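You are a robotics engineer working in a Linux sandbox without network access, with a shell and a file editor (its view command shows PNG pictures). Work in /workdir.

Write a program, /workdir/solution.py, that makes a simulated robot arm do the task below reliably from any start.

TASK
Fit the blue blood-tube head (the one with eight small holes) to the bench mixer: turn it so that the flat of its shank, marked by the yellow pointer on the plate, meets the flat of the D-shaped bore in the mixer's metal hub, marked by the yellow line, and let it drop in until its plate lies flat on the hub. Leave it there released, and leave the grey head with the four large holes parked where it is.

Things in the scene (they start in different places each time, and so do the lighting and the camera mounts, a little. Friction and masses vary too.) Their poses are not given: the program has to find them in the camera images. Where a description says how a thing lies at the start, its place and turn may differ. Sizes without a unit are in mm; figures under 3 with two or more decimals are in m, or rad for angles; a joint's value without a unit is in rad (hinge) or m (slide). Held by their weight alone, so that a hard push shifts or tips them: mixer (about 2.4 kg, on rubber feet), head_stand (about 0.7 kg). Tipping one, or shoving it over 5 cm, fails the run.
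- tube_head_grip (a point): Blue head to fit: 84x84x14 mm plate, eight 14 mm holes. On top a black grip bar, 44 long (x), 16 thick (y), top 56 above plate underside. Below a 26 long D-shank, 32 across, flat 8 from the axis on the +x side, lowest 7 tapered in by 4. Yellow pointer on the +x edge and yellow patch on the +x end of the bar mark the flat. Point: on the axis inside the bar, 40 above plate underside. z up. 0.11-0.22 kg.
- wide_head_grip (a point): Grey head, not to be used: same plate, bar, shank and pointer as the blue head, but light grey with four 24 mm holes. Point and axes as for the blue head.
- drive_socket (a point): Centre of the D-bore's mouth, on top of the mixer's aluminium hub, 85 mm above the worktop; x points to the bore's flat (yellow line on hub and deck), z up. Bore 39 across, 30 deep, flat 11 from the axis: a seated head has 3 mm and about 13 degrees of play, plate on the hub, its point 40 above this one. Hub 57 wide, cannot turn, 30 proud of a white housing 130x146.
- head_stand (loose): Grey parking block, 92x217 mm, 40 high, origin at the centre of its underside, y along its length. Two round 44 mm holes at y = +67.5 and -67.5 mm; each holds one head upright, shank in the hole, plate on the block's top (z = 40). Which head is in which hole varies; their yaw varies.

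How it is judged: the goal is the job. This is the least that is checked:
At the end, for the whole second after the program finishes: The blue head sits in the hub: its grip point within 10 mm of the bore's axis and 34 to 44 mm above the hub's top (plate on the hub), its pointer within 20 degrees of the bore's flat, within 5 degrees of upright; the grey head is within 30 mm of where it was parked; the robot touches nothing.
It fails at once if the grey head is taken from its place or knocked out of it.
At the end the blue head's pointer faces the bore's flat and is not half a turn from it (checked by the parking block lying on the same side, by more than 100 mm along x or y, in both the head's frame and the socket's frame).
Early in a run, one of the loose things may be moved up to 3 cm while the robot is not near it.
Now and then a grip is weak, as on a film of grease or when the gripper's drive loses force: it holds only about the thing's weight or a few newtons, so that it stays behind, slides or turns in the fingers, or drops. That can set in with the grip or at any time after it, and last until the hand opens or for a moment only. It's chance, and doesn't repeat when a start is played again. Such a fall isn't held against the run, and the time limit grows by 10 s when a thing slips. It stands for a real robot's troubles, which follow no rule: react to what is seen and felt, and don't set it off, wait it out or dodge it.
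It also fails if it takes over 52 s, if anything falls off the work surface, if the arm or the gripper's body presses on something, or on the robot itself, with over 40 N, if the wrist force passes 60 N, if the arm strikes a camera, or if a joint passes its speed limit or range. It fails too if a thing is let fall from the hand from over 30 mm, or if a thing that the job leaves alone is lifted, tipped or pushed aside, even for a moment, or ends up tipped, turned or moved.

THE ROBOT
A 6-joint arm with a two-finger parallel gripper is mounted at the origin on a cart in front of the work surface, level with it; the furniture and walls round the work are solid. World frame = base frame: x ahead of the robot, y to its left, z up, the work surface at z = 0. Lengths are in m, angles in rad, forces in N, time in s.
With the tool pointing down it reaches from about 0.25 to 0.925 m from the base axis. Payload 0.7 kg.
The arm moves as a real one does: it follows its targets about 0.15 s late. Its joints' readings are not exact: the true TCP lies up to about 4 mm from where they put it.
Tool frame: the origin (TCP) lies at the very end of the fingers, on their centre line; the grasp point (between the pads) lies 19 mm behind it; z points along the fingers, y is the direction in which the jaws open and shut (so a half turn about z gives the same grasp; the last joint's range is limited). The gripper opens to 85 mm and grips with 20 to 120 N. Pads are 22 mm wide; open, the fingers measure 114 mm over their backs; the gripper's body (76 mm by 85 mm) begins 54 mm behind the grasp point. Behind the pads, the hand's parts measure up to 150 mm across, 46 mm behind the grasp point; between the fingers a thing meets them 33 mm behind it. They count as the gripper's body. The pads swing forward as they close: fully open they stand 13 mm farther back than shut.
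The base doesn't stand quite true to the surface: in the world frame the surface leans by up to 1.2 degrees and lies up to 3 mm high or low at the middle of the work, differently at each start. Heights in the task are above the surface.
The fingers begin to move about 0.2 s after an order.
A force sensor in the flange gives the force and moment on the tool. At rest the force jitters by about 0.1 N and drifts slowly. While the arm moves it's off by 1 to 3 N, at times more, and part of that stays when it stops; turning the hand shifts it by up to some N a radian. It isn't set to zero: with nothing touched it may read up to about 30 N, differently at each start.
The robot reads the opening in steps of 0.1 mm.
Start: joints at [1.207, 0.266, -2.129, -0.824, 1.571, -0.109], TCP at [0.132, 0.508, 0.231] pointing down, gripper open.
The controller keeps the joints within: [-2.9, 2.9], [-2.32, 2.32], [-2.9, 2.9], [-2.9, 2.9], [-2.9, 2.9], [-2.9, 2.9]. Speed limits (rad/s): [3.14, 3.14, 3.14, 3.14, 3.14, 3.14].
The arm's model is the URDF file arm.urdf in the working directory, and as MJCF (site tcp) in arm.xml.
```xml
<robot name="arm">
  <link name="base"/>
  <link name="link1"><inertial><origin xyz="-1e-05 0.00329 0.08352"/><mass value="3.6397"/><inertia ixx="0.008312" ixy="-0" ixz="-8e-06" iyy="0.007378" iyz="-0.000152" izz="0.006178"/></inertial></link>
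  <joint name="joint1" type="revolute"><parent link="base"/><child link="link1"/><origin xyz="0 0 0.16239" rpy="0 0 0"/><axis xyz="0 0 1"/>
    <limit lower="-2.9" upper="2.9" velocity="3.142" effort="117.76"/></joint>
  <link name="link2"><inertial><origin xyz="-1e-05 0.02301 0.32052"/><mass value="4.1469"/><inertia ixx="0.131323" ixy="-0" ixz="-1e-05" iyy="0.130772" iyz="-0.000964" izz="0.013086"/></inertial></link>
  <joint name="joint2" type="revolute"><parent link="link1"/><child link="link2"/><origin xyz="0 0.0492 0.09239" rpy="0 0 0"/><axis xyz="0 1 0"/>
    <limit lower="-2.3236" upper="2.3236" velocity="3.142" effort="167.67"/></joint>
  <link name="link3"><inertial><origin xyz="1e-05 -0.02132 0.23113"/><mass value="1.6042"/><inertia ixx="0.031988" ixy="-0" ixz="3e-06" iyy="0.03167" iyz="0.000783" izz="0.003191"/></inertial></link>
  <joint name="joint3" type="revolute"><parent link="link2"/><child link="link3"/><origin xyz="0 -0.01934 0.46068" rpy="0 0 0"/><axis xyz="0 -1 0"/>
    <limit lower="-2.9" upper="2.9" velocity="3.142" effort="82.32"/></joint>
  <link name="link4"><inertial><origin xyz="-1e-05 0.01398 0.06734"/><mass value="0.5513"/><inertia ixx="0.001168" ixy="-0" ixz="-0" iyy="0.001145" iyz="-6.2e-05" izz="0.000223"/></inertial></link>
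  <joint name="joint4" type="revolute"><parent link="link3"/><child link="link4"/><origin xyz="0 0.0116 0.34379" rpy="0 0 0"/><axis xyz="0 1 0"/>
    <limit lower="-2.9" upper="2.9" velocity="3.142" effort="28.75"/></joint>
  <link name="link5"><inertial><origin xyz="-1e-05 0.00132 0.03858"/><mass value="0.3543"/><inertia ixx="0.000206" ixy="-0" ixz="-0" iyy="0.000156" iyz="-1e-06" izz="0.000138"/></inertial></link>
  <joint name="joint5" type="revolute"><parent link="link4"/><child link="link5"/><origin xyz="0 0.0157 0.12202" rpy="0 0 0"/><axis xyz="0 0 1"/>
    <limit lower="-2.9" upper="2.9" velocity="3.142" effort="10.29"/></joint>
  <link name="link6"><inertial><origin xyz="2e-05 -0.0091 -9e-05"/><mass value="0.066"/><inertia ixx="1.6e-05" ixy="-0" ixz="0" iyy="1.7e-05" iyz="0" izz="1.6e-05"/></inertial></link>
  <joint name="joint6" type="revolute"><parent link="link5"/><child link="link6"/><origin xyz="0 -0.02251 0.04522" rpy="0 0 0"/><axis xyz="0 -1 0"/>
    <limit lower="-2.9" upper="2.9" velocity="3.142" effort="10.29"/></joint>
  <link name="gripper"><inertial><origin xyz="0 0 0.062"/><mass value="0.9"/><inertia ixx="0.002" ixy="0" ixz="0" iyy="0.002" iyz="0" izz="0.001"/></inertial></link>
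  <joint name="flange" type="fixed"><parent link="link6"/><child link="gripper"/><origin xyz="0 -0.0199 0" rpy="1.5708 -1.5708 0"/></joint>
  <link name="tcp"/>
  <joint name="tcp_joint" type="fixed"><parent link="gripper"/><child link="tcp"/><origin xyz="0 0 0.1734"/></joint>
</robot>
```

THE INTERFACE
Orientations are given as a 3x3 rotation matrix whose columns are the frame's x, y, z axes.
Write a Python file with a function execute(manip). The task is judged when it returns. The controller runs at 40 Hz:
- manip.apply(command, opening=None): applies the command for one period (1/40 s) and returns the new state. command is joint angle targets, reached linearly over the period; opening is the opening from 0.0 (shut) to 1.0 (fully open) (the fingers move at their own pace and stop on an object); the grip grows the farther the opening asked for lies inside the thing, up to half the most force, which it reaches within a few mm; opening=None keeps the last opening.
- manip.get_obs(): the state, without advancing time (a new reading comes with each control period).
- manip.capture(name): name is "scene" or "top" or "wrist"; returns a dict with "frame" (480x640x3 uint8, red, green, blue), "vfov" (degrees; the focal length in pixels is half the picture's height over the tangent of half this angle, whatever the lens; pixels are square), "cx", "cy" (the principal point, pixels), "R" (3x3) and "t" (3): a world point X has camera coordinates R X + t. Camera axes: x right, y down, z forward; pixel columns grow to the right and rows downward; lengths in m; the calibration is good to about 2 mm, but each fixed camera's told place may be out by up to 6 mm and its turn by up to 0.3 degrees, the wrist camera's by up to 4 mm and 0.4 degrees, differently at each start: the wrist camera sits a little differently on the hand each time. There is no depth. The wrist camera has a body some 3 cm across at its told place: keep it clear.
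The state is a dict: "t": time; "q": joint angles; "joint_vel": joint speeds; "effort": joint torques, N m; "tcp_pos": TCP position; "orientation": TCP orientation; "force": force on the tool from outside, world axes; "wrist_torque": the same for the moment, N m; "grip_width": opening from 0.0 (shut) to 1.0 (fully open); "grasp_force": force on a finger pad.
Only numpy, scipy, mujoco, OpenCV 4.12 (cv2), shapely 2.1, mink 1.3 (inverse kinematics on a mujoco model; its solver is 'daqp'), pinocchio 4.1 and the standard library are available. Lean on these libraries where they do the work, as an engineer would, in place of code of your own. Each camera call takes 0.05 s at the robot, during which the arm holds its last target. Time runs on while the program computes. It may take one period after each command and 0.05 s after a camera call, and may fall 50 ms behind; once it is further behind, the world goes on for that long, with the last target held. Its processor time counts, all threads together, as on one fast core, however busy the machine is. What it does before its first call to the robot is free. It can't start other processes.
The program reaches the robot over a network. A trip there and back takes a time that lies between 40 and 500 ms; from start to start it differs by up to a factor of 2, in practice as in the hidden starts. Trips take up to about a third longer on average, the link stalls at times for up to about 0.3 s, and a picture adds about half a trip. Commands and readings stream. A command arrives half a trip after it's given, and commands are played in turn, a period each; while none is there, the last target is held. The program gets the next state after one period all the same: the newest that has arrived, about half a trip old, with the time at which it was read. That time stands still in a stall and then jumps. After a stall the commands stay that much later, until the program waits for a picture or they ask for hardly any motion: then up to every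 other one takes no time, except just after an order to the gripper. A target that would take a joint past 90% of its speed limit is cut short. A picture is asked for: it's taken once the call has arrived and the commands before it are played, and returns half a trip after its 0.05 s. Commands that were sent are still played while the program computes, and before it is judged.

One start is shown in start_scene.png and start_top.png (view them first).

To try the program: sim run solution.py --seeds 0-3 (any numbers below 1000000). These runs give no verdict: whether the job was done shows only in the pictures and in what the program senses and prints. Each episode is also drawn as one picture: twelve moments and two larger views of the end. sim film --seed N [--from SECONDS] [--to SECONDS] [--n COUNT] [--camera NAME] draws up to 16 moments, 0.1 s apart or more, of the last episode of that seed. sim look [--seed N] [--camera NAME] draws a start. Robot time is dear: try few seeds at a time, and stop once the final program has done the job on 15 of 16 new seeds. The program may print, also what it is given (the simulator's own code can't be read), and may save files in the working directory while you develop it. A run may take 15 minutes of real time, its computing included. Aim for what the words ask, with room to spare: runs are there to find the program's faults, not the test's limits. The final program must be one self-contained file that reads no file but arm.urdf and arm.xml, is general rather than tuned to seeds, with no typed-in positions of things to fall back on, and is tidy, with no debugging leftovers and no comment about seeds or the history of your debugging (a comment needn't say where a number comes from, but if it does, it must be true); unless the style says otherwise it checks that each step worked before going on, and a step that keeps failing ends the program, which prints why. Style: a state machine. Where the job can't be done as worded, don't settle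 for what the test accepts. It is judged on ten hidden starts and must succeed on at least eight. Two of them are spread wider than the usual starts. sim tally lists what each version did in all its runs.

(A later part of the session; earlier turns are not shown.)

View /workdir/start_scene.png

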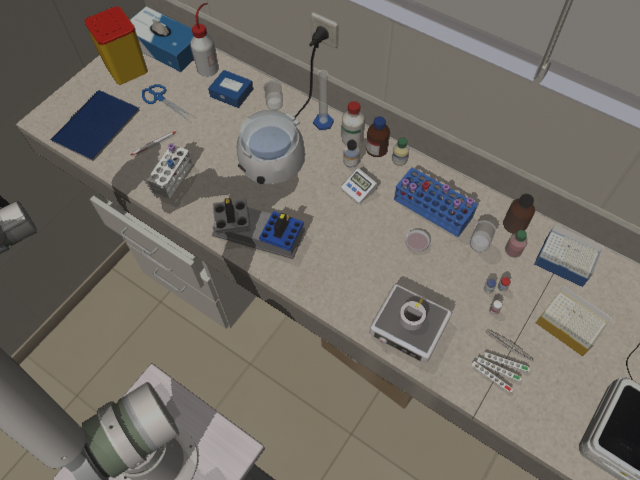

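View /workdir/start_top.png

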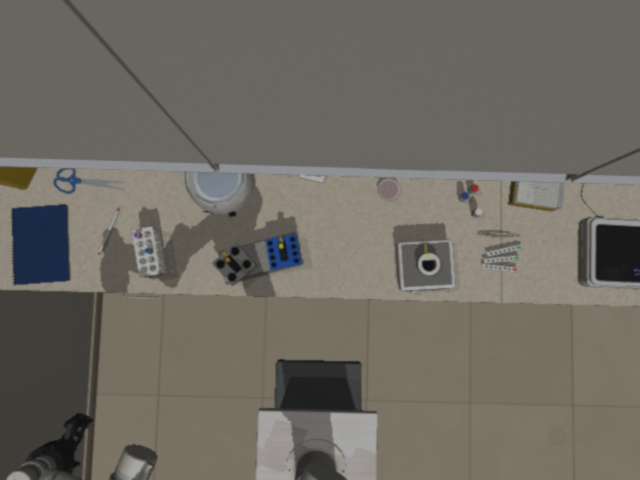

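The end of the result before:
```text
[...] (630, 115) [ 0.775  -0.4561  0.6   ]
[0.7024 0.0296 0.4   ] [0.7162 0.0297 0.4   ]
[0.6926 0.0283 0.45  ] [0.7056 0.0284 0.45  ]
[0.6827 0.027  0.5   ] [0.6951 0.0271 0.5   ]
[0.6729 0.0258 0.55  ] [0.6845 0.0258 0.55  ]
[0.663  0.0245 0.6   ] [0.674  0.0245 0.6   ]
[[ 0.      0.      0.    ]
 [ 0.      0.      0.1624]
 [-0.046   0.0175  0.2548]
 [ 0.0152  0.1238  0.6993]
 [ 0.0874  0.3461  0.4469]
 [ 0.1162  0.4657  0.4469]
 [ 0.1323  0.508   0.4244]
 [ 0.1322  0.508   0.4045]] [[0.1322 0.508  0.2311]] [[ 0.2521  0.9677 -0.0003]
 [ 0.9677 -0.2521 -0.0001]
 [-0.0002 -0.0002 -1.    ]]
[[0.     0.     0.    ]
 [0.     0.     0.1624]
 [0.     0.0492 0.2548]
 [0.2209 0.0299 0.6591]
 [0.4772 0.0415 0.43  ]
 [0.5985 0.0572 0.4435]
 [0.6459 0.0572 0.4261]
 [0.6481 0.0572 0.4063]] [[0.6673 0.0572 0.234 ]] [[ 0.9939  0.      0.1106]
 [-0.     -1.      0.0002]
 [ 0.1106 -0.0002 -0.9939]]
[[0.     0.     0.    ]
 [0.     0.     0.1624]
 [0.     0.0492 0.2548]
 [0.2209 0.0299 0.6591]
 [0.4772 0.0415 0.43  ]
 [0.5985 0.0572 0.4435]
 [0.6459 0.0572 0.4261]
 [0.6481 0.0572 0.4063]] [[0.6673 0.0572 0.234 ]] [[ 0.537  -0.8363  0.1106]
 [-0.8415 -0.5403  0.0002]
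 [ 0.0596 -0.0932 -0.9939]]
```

```bash
cd /workdir; cat > dev/probe1.py <<'E'
import numpy as np, pickle, time, mujoco, mink
from scipy.spatial.transform import Rotation as Ro, Slerp
model=mujoco.MjModel.from_xml_path('arm.xml'); cfg=mink.Configuration(model)
task=mink.FrameTask('tcp','site',1.,1.,lm_damping=1e-6)
def ik(p,R,q,n=20):
    cfg.update(q); task.set_target(mink.SE3.from_rotation_and_translation(mink.SO3.from_matrix(R),np.array(p)))
    for i in range(n):
        v=mink.solve_ik(cfg,[task],1.,'daqp',1e-6); cfg.integrate_inplace(v,1.)
        if abs(v).max()<1e-4: break
    return cfg.q.copy()
def down(y): 
    c,s=np.cos(y),np.sin(y); return np.array([[c,s,0],[s,-c,0],[0,0,-1.]])
def execute(m):
    np.set_printoptions(precision=4,suppress=True)
    S={'q':m.get_obs()['q'].copy()}; log=[]; pics=[]
    def ap(q,o=None):
        s=m.apply(q,o); S['q']=q; log.append((s,q.copy(),o)); return s
    def go(p,y,T):
        q0=S['q']; q1=ik(p,down(y),q0); n=int(T*40)
        for i in range(1,n+1):
            u=i/n; ap(q0+(q1-q0)*(10*u**3-15*u**4+6*u**5))
    def hold(T,o=None):
        for i in range(int(T*40)): ap(S['q'],o)
    def cap(tag,n='wrist'):
        hold(.4); c=m.capture(n); pics.append((tag,c,m.get_obs())); print(tag,m.get_obs()['t'],m.get_obs()['tcp_pos'],m.get_obs()['force'],m.get_obs()['grip_width'],m.get_obs()['grasp_force'])
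    h=np.array([.63,.117]);hy=-.24; b=np.array([.657,-.235]); by=-.28
    go([.60,.117,.22],0,2); cap('head hi')
    go([*(b-[.03,0]),.24],0,1.5); cap('hub hi')
    go([*(b-[.03,0]),.15],by,1); cap('hub lo')
    go([*(b-[.0,0]),.15],by+1.2,1); cap('hub lo turned')
    go([*h,.2],hy,1.5)
    go([*(h-[.02,0]),.13],hy,1); cap('head lo')
    go([*h,.13],hy,.5)
    go([*h,.068],hy,1); cap('head at')
    hold(1.2,0.); cap('grip')
    go([*h,.17],hy,1.2); cap('lift'); cap('lift','scene')
    go([*(b-[.06,0]),.19],by,1.5); cap('over-')
    go([*b,.17],by,1); cap('over')
    go([*h,.17],hy,1.5); go([*h,.069],hy,1.5); hold(.4); hold(1,.6); cap('rel')
    pickle.dump((log,pics),open('data/p1.pkl','wb'))
E
sim run dev/probe1.py --seeds 0; python3 -c "
import pickle,cv2,numpy as np
log,p=pickle.load(open('data/p1.pkl','rb'))
im=[c['frame'][...,::-1] for t,c,o in p]+[p[0][1]['frame']*0]
cv2.imwrite('m.png',np.vstack([np.hstack(im[i:i+2]) for i in (0,2,4)]))
cv2.imwrite('m2.png',np.vstack([np.hstack(im[i:i+2]) for i in (6,8,10)]))"
```

View /workdir/m.png

View /workdir/m2.png

```text
seed 0: ran (27.57 s)
  peaks (forces smoothed over 0.04 s; joint_speed as a share of its limit): {'wrist_N': 9.89, 'joint_speed': 0.64}
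  printed:
    head hi 2.5667 [0.5999 0.1174 0.2201] [ 8.3471 -1.0448 -8.8264] 0.999718969555035 0.0
    hub hi 4.6833 [ 0.6272 -0.2344  0.2401] [ 8.116  -1.17   -8.7641] 0.999718969555035 0.0
    hub lo 6.3167 [ 0.6271 -0.2351  0.1503] [ 8.668  -3.1878 -8.9434] 0.999718969555035 0.0
    hub lo turned 7.9417 [ 0.6565 -0.2354  0.1496] [ 5.3318  4.3908 -8.7946] 0.999718969555035 0.0
    head lo 11.0583 [0.6101 0.117  0.1302] [ 8.6636 -3.1502 -8.5456] 0.999718969555035 0.0
    head at 13.1833 [0.6301 0.117  0.0683] [ 8.6282 -2.567  -8.4336] 0.999718969555035 0.0
    grip 15.0 [0.6304 0.1169 0.0681] [ 7.9333 -2.6435 -6.1367] 0.17686182669789224 59.94898974895477
    lift 16.8167 [0.6299 0.1169 0.1697] [  8.5851  -2.5569 -11.121 ] 0.17686182669789224 59.28203880786896
    lift 17.4333 [0.63   0.1169 0.17  ] [  8.5462  -2.9731 -10.9611] 0.17686182669789224 59.278308749198914
    over- 19.5667 [ 0.5972 -0.2344  0.19  ] [  8.4404  -2.7129 -10.2732] 0.17686182669789224 59.33423101902008
    over 21.2 [ 0.657  -0.2351  0.1703] [  7.874   -2.7618 -10.2368] 0.17386416861826698 64.25634026527405
    rel 26.2167 [0.63   0.1171 0.0689] [ 8.347  -2.7468 -8.3993] 0.5995316159250584 0.0
seed 0 drawn, picture: /workdir/pics/film_2_0.png
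1 run
```

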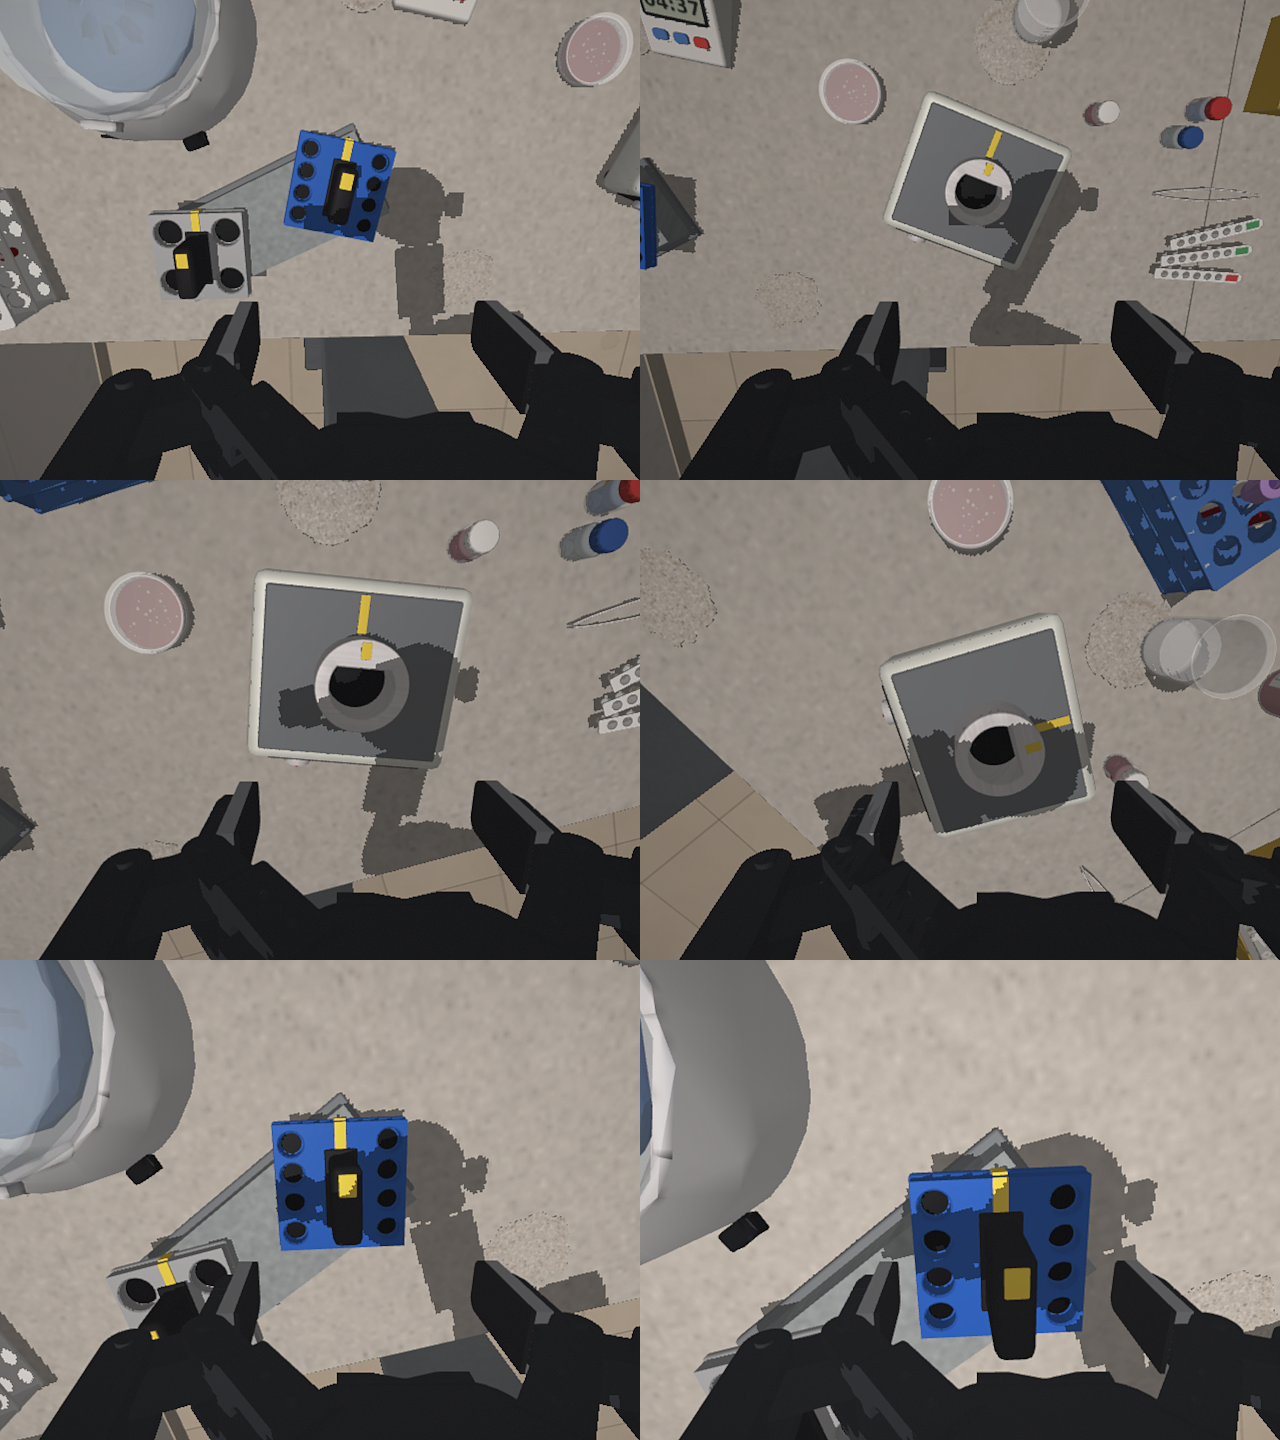

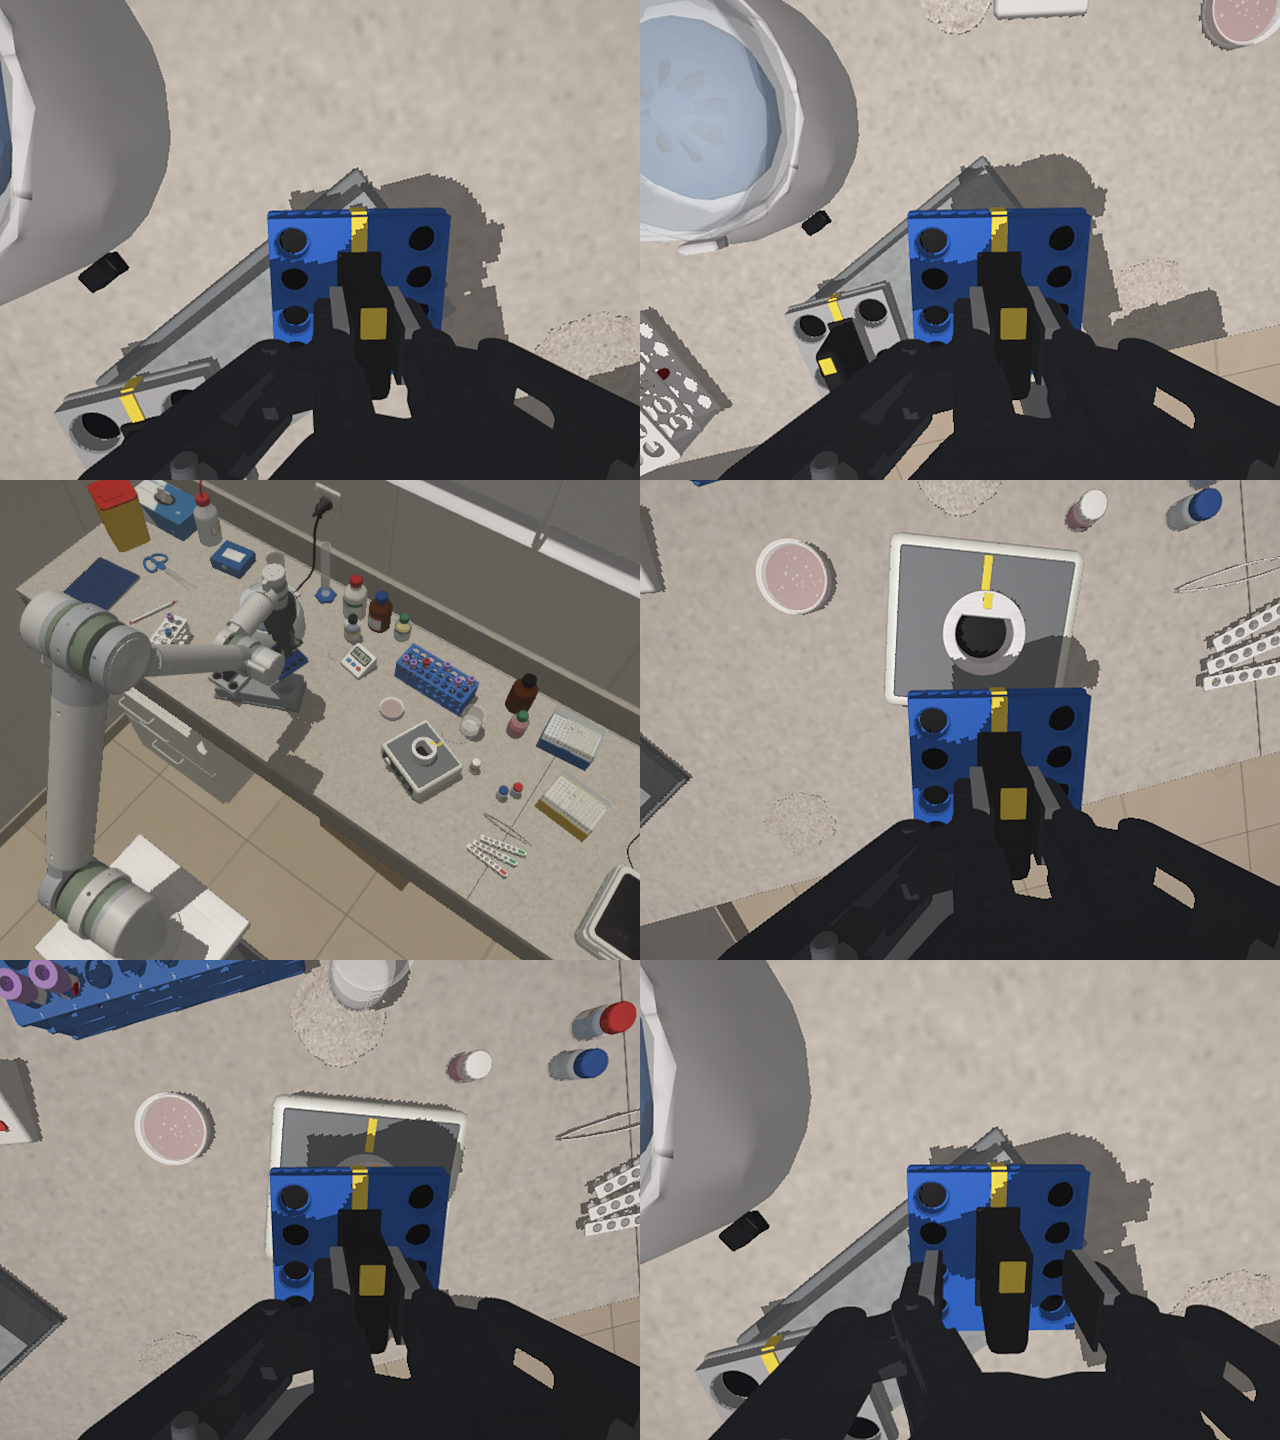

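```bash
cd /workdir; python3 -c "
import pickle,cv2,numpy as np
log,p=pickle.load(open('data/p1.pkl','rb'))
def z(i,x,y,w=210): return cv2.resize(p[i][1]['frame'][y:y+w,x:x+w,::-1],(700,700),interpolation=cv2.INTER_CUBIC)
cv2.imwrite('m.png',np.vstack([np.hstack([z(4,250,130,180),z(5,255,195)]),np.hstack([z(2,240,70,240),z(9,230,30,240)])]))
for t,c,o in p:
  if 1: R=o['orientation'];print(t,np.round(R.T@(-c['R'].T@c['t']-o['tcp_pos']),4))
"
```

View /workdir/m.png

```text
head hi [ 0.0708 -0.0179 -0.1433]
hub hi [ 0.0708 -0.0177 -0.1433]
hub lo [ 0.0709 -0.0176 -0.1434]
hub lo turned [ 0.0701 -0.0175 -0.1431]
head lo [ 0.0709 -0.0176 -0.1435]
head at [ 0.0709 -0.0177 -0.1433]
grip [ 0.0708 -0.0176 -0.1433]
lift [ 0.0708 -0.0176 -0.1431]
lift [-0.4457  0.7162 -1.1197]
over- [ 0.0708 -0.0177 -0.1433]
over [ 0.0708 -0.0177 -0.1433]
rel [ 0.0708 -0.0176 -0.1433]
```

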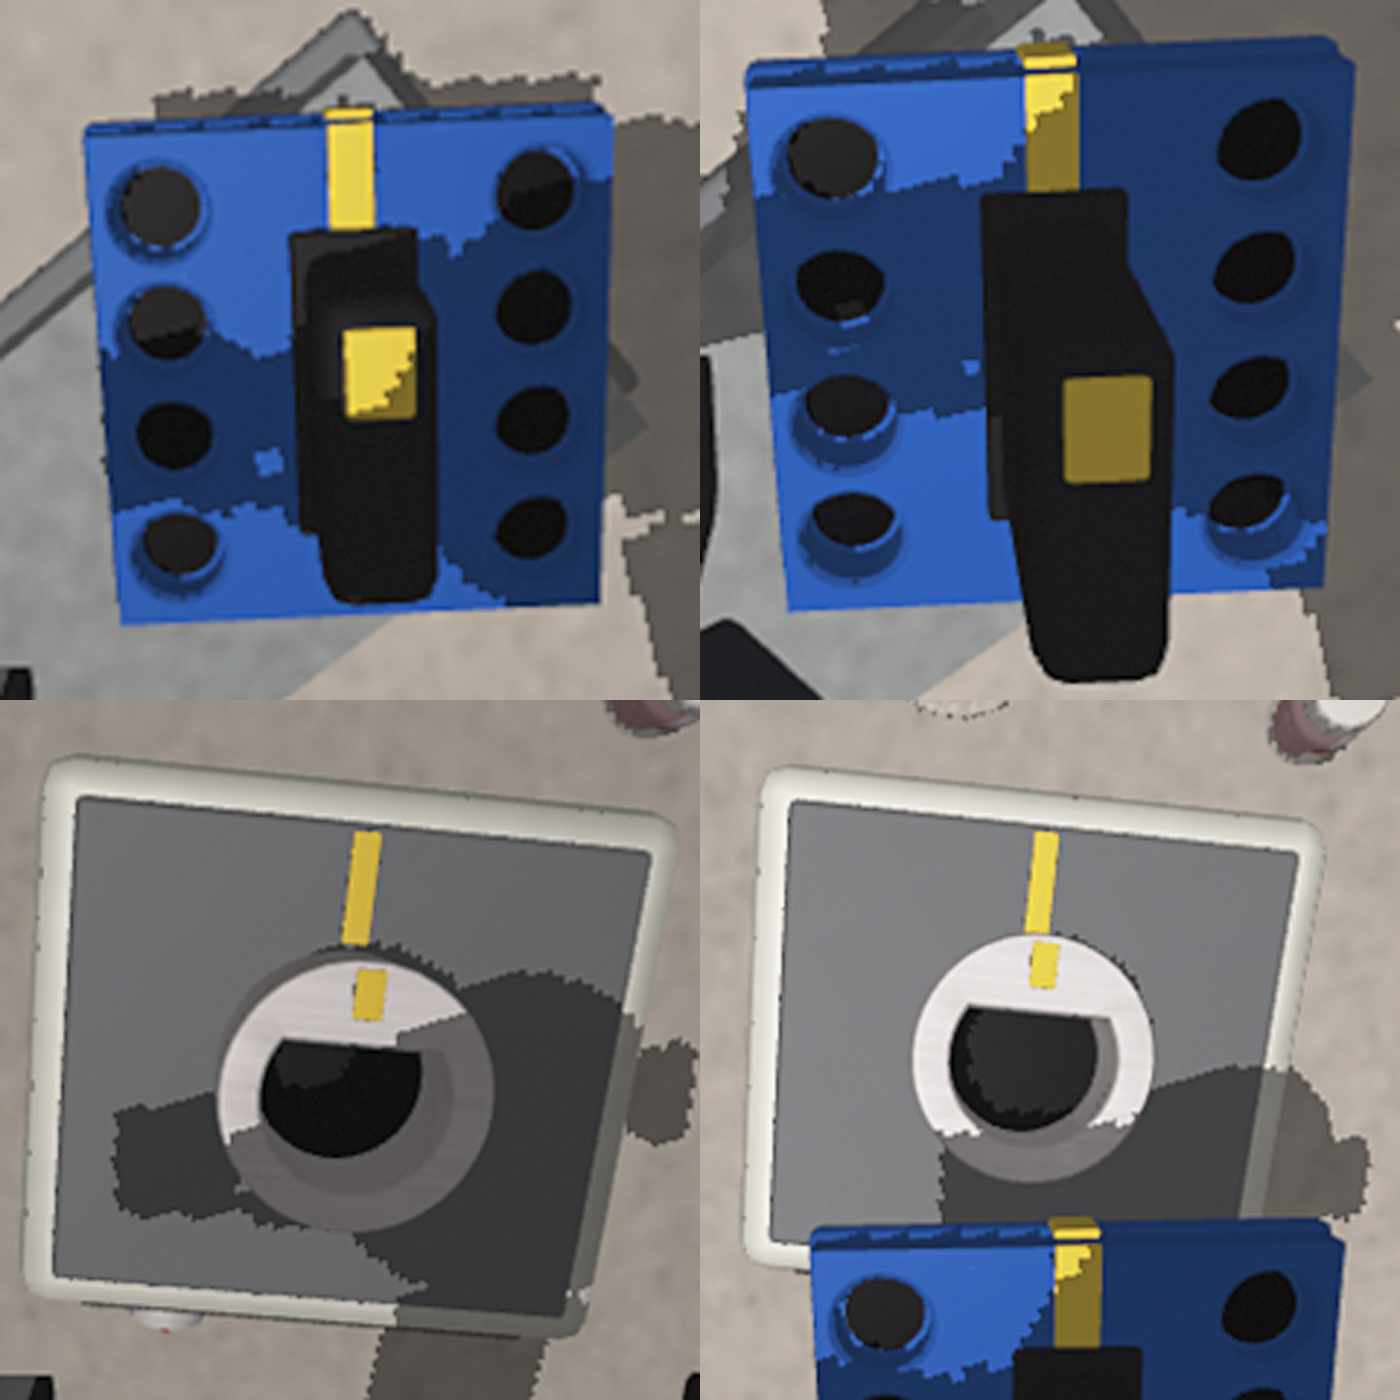

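```bash
cd /workdir; cat > dev/g2.py <<'E'
import numpy as np,pickle,cv2
from scipy.optimize import least_squares
np.set_printoptions(precision=4,suppress=True)
log,p=pickle.load(open('data/p1.pkl','rb'))
def ray(c,u,v):
    f=240/np.tan(np.radians(c['vfov'])/2)
    r=c['R'].T@np.array([(u-c['cx'])/f,(v-c['cy'])/f,1]); return -c['R'].T@c['t'], r/np.linalg.norm(r)
def rect(c,x,y,z,yaw,half,n=600):
    a=np.linspace(half,-half,n+1)[:n]; X,Y=np.meshgrid(a,a,indexing='ij'); cs,sn=np.cos(yaw),np.sin(yaw)
    P=np.stack([x+cs*X-sn*Y,y+sn*X+cs*Y,X*0+z],-1)@c['R'].T+c['t']
    f=240/np.tan(np.radians(c['vfov'])/2)
    im=cv2.remap(c['frame'],(P[...,0]/P[...,2]*f+c['cx']).astype('f4'),(P[...,1]/P[...,2]*f+c['cy']).astype('f4'),cv2.INTER_CUBIC)
    return (255*(im/255.)**.6).astype('u1')
A=[rect(p[i][1],.63,.117,.054,-.26,.06,480) for i in (0,4,5)]
B=[rect(p[i][1],.657,-.235,.055,-.37,.08,480) for i in (1,2,3)]
C=[rect(p[i][1],.657,-.235,.085,-.37,.04,480) for i in (9,2,3)]
cv2.imwrite('m.png',np.vstack([np.hstack(A),np.hstack(B),np.hstack(C)])[...,::-1])
E
python3 dev/g2.py
```

View /workdir/m.png

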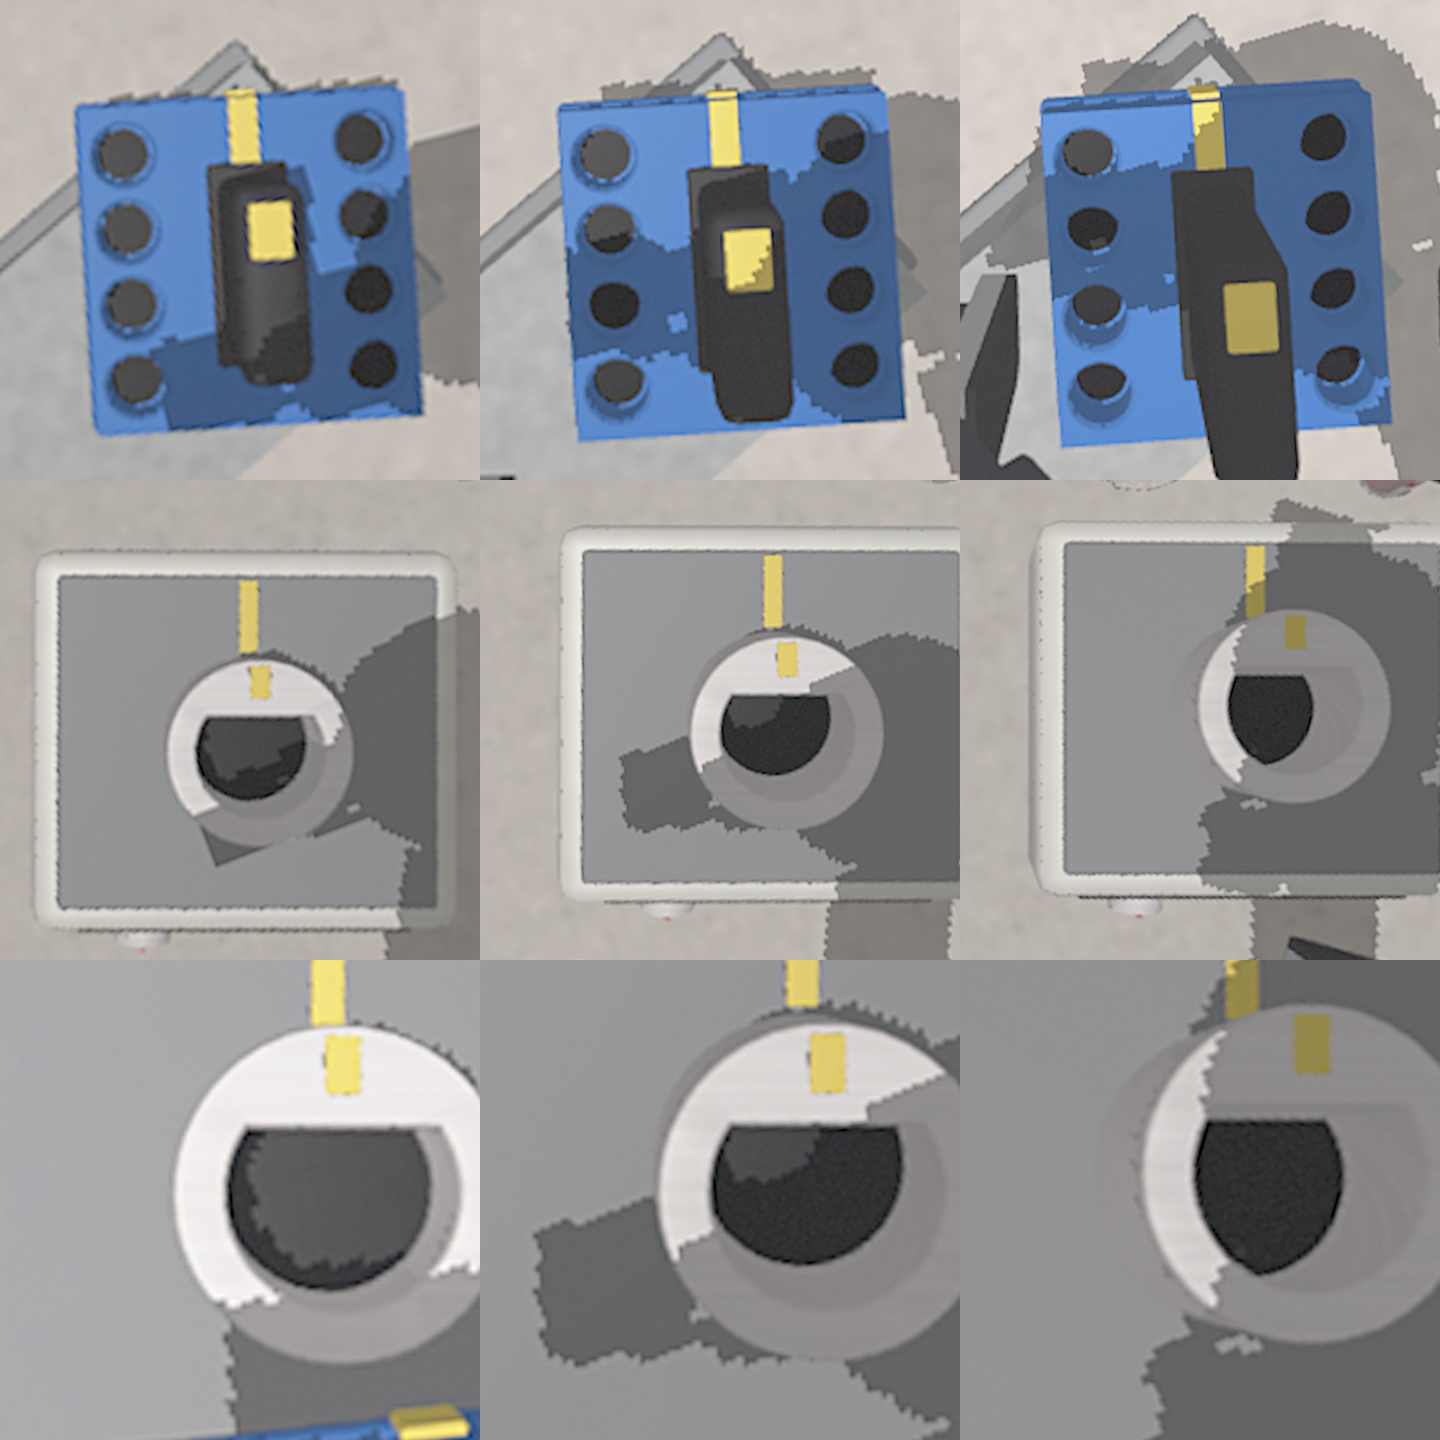

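```bash
cd /workdir; cat > dev/calib.py <<'E'
import numpy as np,pickle,cv2
from scipy.optimize import least_squares
from scipy.spatial.transform import Rotation as Ro
np.set_printoptions(precision=4,suppress=True,linewidth=150)
log,p=pickle.load(open('data/p1.pkl','rb'))
def chans(fr):
    r,g,b=[fr[...,i].astype('f4') for i in range(3)]; m=np.minimum(r,g)
    return [np.clip((b-r)/(b+r+20),0,.4)/.4,np.clip((m-b)/(m+b+20),.08,.4)/.32,np.log((r+g+b)/3+10)]
def proj(c,X):
    P=X@c['R'].T+c['t'];f=240/np.tan(np.radians(c['vfov'])/2)
    return P[:,:2]/P[:,2:]*f+[c['cx'],c['cy']]
def rect(x0,x1,hy,n,sides='fblr'):
    s=np.linspace(.15,.85,n);o=[]
    for k in sides:
        if k in'fb': o+=[((x1 if k=='f' else x0),-hy+2*hy*u,1 if k=='f' else -1,0) for u in s]
        else: o+=[(x0+(x1-x0)*u,hy if k=='l' else -hy,0,1 if k=='l' else -1) for u in s]
    return np.array(o)
def circ(x,y,r,n,a0=0,a1=2*np.pi):
    a=np.linspace(a0,a1,n,endpoint=False); return np.c_[x+r*np.cos(a),y+r*np.sin(a),np.cos(a),np.sin(a)]
def head(g):
    E=[(rect(-42,42,42,14),0,1,14,g['zb'],0)]
    for x in(-1.5,-.5,.5,1.5):
        for y in(-1,1):E.append((circ(x*g['px'],y*g['py'],g['hr'],10),0,-1,g['hz0'],g['hz1'],0))
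    E+=[(rect(g['a0'],g['a1'],g['ay'],5),1,1,56.3,56.3,0),(rect(g['b0'],42,g['by'],5,'lrb'),1,1,14.3,14.3,0)]
    return E
def hub(g):
    return [(circ(0,0,28.5,40),2,1,0,0,0),(circ(0,0,g['br'],24,1.1,2*np.pi-1),2,-1,g['bz'],0,0),(rect(0,g['fl'],12,6,'f'),2,-1,g['bz'],0,0),
      (rect(-g['dx0'],g['dx1'],g['dy'],14),2,-1,g['dz'],g['dz'],0),(rect(g['l0'],g['l1'],g['ly'],6,'lrf'),1,1,g['dz'],g['dz'],0),(rect(g['m0'],g['m1'],g['ly'],3),1,1,0,0,0)]
def build(E,eye):
    P=[];N=[];C=[];S=[];G=[]
    for k,(a,c,s,zf,zn,_) in enumerate(E):
        near=((eye[:2]*1000-a[:,:2])*a[:,2:]).sum(1)>0
        P.append(np.c_[a[:,:2],np.where(near,zn,zf)]/1000);N.append(np.c_[-a[:,3],a[:,2],0*near]);C+=[c]*len(a);S+=[s]*len(a);G+=[k]*len(a)
    return np.vstack(P),np.vstack(N),np.array(C),np.array(S),np.array(G)
def Rt(x): return Ro.from_rotvec(x[3:6]).as_matrix(),x[:3]
def match(c,ch,E,x,W):
    R,t=Rt(x);eye=R.T@(-c['R'].T@c['t']-t);P,T,C,S,G=build(E,eye)
    u=proj(c,P@R.T+t);d=proj(c,(P+T*1e-3)@R.T+t)-u;n=np.c_[-d[:,1],d[:,0]];n/=np.linalg.norm(n,axis=1)[:,None]
    s=np.arange(-W-1,W+1.01,.5);m=(u[:,None]+s[:,None]*n[:,None]).astype('f4')
    pr=np.choose(C[:,None],[cv2.remap(k,m[...,0],m[...,1],cv2.INTER_LINEAR) for k in ch])
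    g=(pr[:,:-4]-pr[:,4:])*S[:,None];s=s[2:-2];i=np.clip(g.argmax(1),2,len(s)-3);ii=i[:,None]+np.arange(-2,3);w=np.maximum(np.take_along_axis(g,ii,1),1e-6)**2
    off=(w*s[ii]).sum(1)/w.sum(1);ok=g.max(1)>.2
    return eye,u+off[:,None]*n,n,ok,G
def run(fn,g0,idx,x0,name,shared):
    keys=list(g0);V=[p[i][1] for i in idx];CH=[chans(c['frame']) for c in V]
    z=np.r_[[g0[k] for k in keys],np.tile(x0,len(V))];nk=len(keys)
    for it,W in enumerate((12,12,8,6,4,3,3,2,2)):
        M=[match(c,ch,fn(dict(zip(keys,z))),z[nk+6*j:],W) for j,(c,ch) in enumerate(zip(V,CH))]
        def res(z):
            E=fn(dict(zip(keys,z)));o=[]
            for j,(c,(eye,m,n,ok,G)) in enumerate(zip(V,M)):
                R,t=Rt(z[nk+6*j:]);P=build(E,eye)[0];o.append((((proj(c,P@R.T+t)-m)*n).sum(1))[ok])
                o.append(z[nk+6*j+3:nk+6*j+5]*(300 if it<3 else 20))
            return np.r_[np.concatenate(o),(z[:nk]-list(g0.values()))*(3 if it<3 else .1)]
        r=least_squares(res,z,loss='cauchy',f_scale=W/4,x_scale='jac');z=r.x
    print(name,{k:round(v,1) for k,v in zip(keys,z)},np.median(abs(r.fun)));print(z[nk:].reshape(-1,6))
    out=[]
    for j,(c,(eye,m,n,ok,G)) in enumerate(zip(V,M)):
        R,t=Rt(z[nk+6*j:]);u=proj(c,build(fn(dict(zip(keys,z))),eye)[0]@R.T+t);o=(u.mean(0)-[120,120]).astype(int).clip(0)
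        im=cv2.resize(c['frame'][o[1]:o[1]+240,o[0]:o[0]+240,::-1],(480,480),interpolation=cv2.INTER_CUBIC)
        for a,k in zip((u-o+.5)*2-.5,ok):cv2.circle(im,tuple((a*8).astype(int)),8,(0,255,0) if k else (0,0,255),-1,cv2.LINE_AA,3)
        out.append(im)
    return np.hstack(out[-3:])
a=run(head,dict(zb=2,px=19,py=30,hr=6.5,hz0=14.5,hz1=17,a0=6,a1=19,ay=5,b0=25,by=4),[0,11,4,5],[.63,.1175,.04,0,0,-.2],'head',1)
b=run(hub,dict(br=19.5,bz=-29,fl=11,dx0=56,dx1=56,dy=64,dz=-29.5,l0=31,l1=55,ly=3,m0=17,m1=27),[9,2,3],[.665,-.255,.084,0,0,-.37],'hub',1)
cv2.imwrite('m.png',np.vstack([a,b]))
E
python3 dev/calib.py
```

View /workdir/m.png

```text
head {'zb': np.float64(-2.4), 'px': np.float64(19.5), 'py': np.float64(30.8), 'hr': np.float64(6.4), 'hz0': np.float64(6.9), 'hz1': np.float64(12.0), 'a0': np.float64(4.1), 'a1': np.float64(17.0), 'ay': np.float64(4.8), 'b0': np.float64(24.5), 'by': np.float64(3.5)} 0.17372415471849928
[[ 0.6233  0.116   0.0348  0.0276  0.0282 -0.2039]
 [ 0.6243  0.1169  0.039   0.0243  0.0167 -0.2437]
 [ 0.6223  0.116   0.0367  0.0218  0.0236 -0.2007]
 [ 0.6216  0.1152  0.0388  0.0239  0.0152 -0.2018]]
hub {'br': np.float64(19.7), 'bz': np.float64(-29.3), 'fl': np.float64(30.8), 'dx0': np.float64(56.2), 'dx1': np.float64(64.5), 'dy': np.float64(64.3), 'dz': np.float64(-30.0), 'l0': np.float64(30.9), 'l1': np.float64(54.4), 'ly': np.float64(3.0), 'm0': np.float64(28.8), 'm1': np.float64(26.6)} 0.12030404854678269
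[[ 0.6514 -0.2515  0.0811  0.0205 -0.0041 -0.3742]
 [ 0.6512 -0.2524  0.0821  0.0237 -0.0038 -0.3736]
 [ 0.6542 -0.2547  0.0829  0.0228  0.0035 -0.3754]]
```

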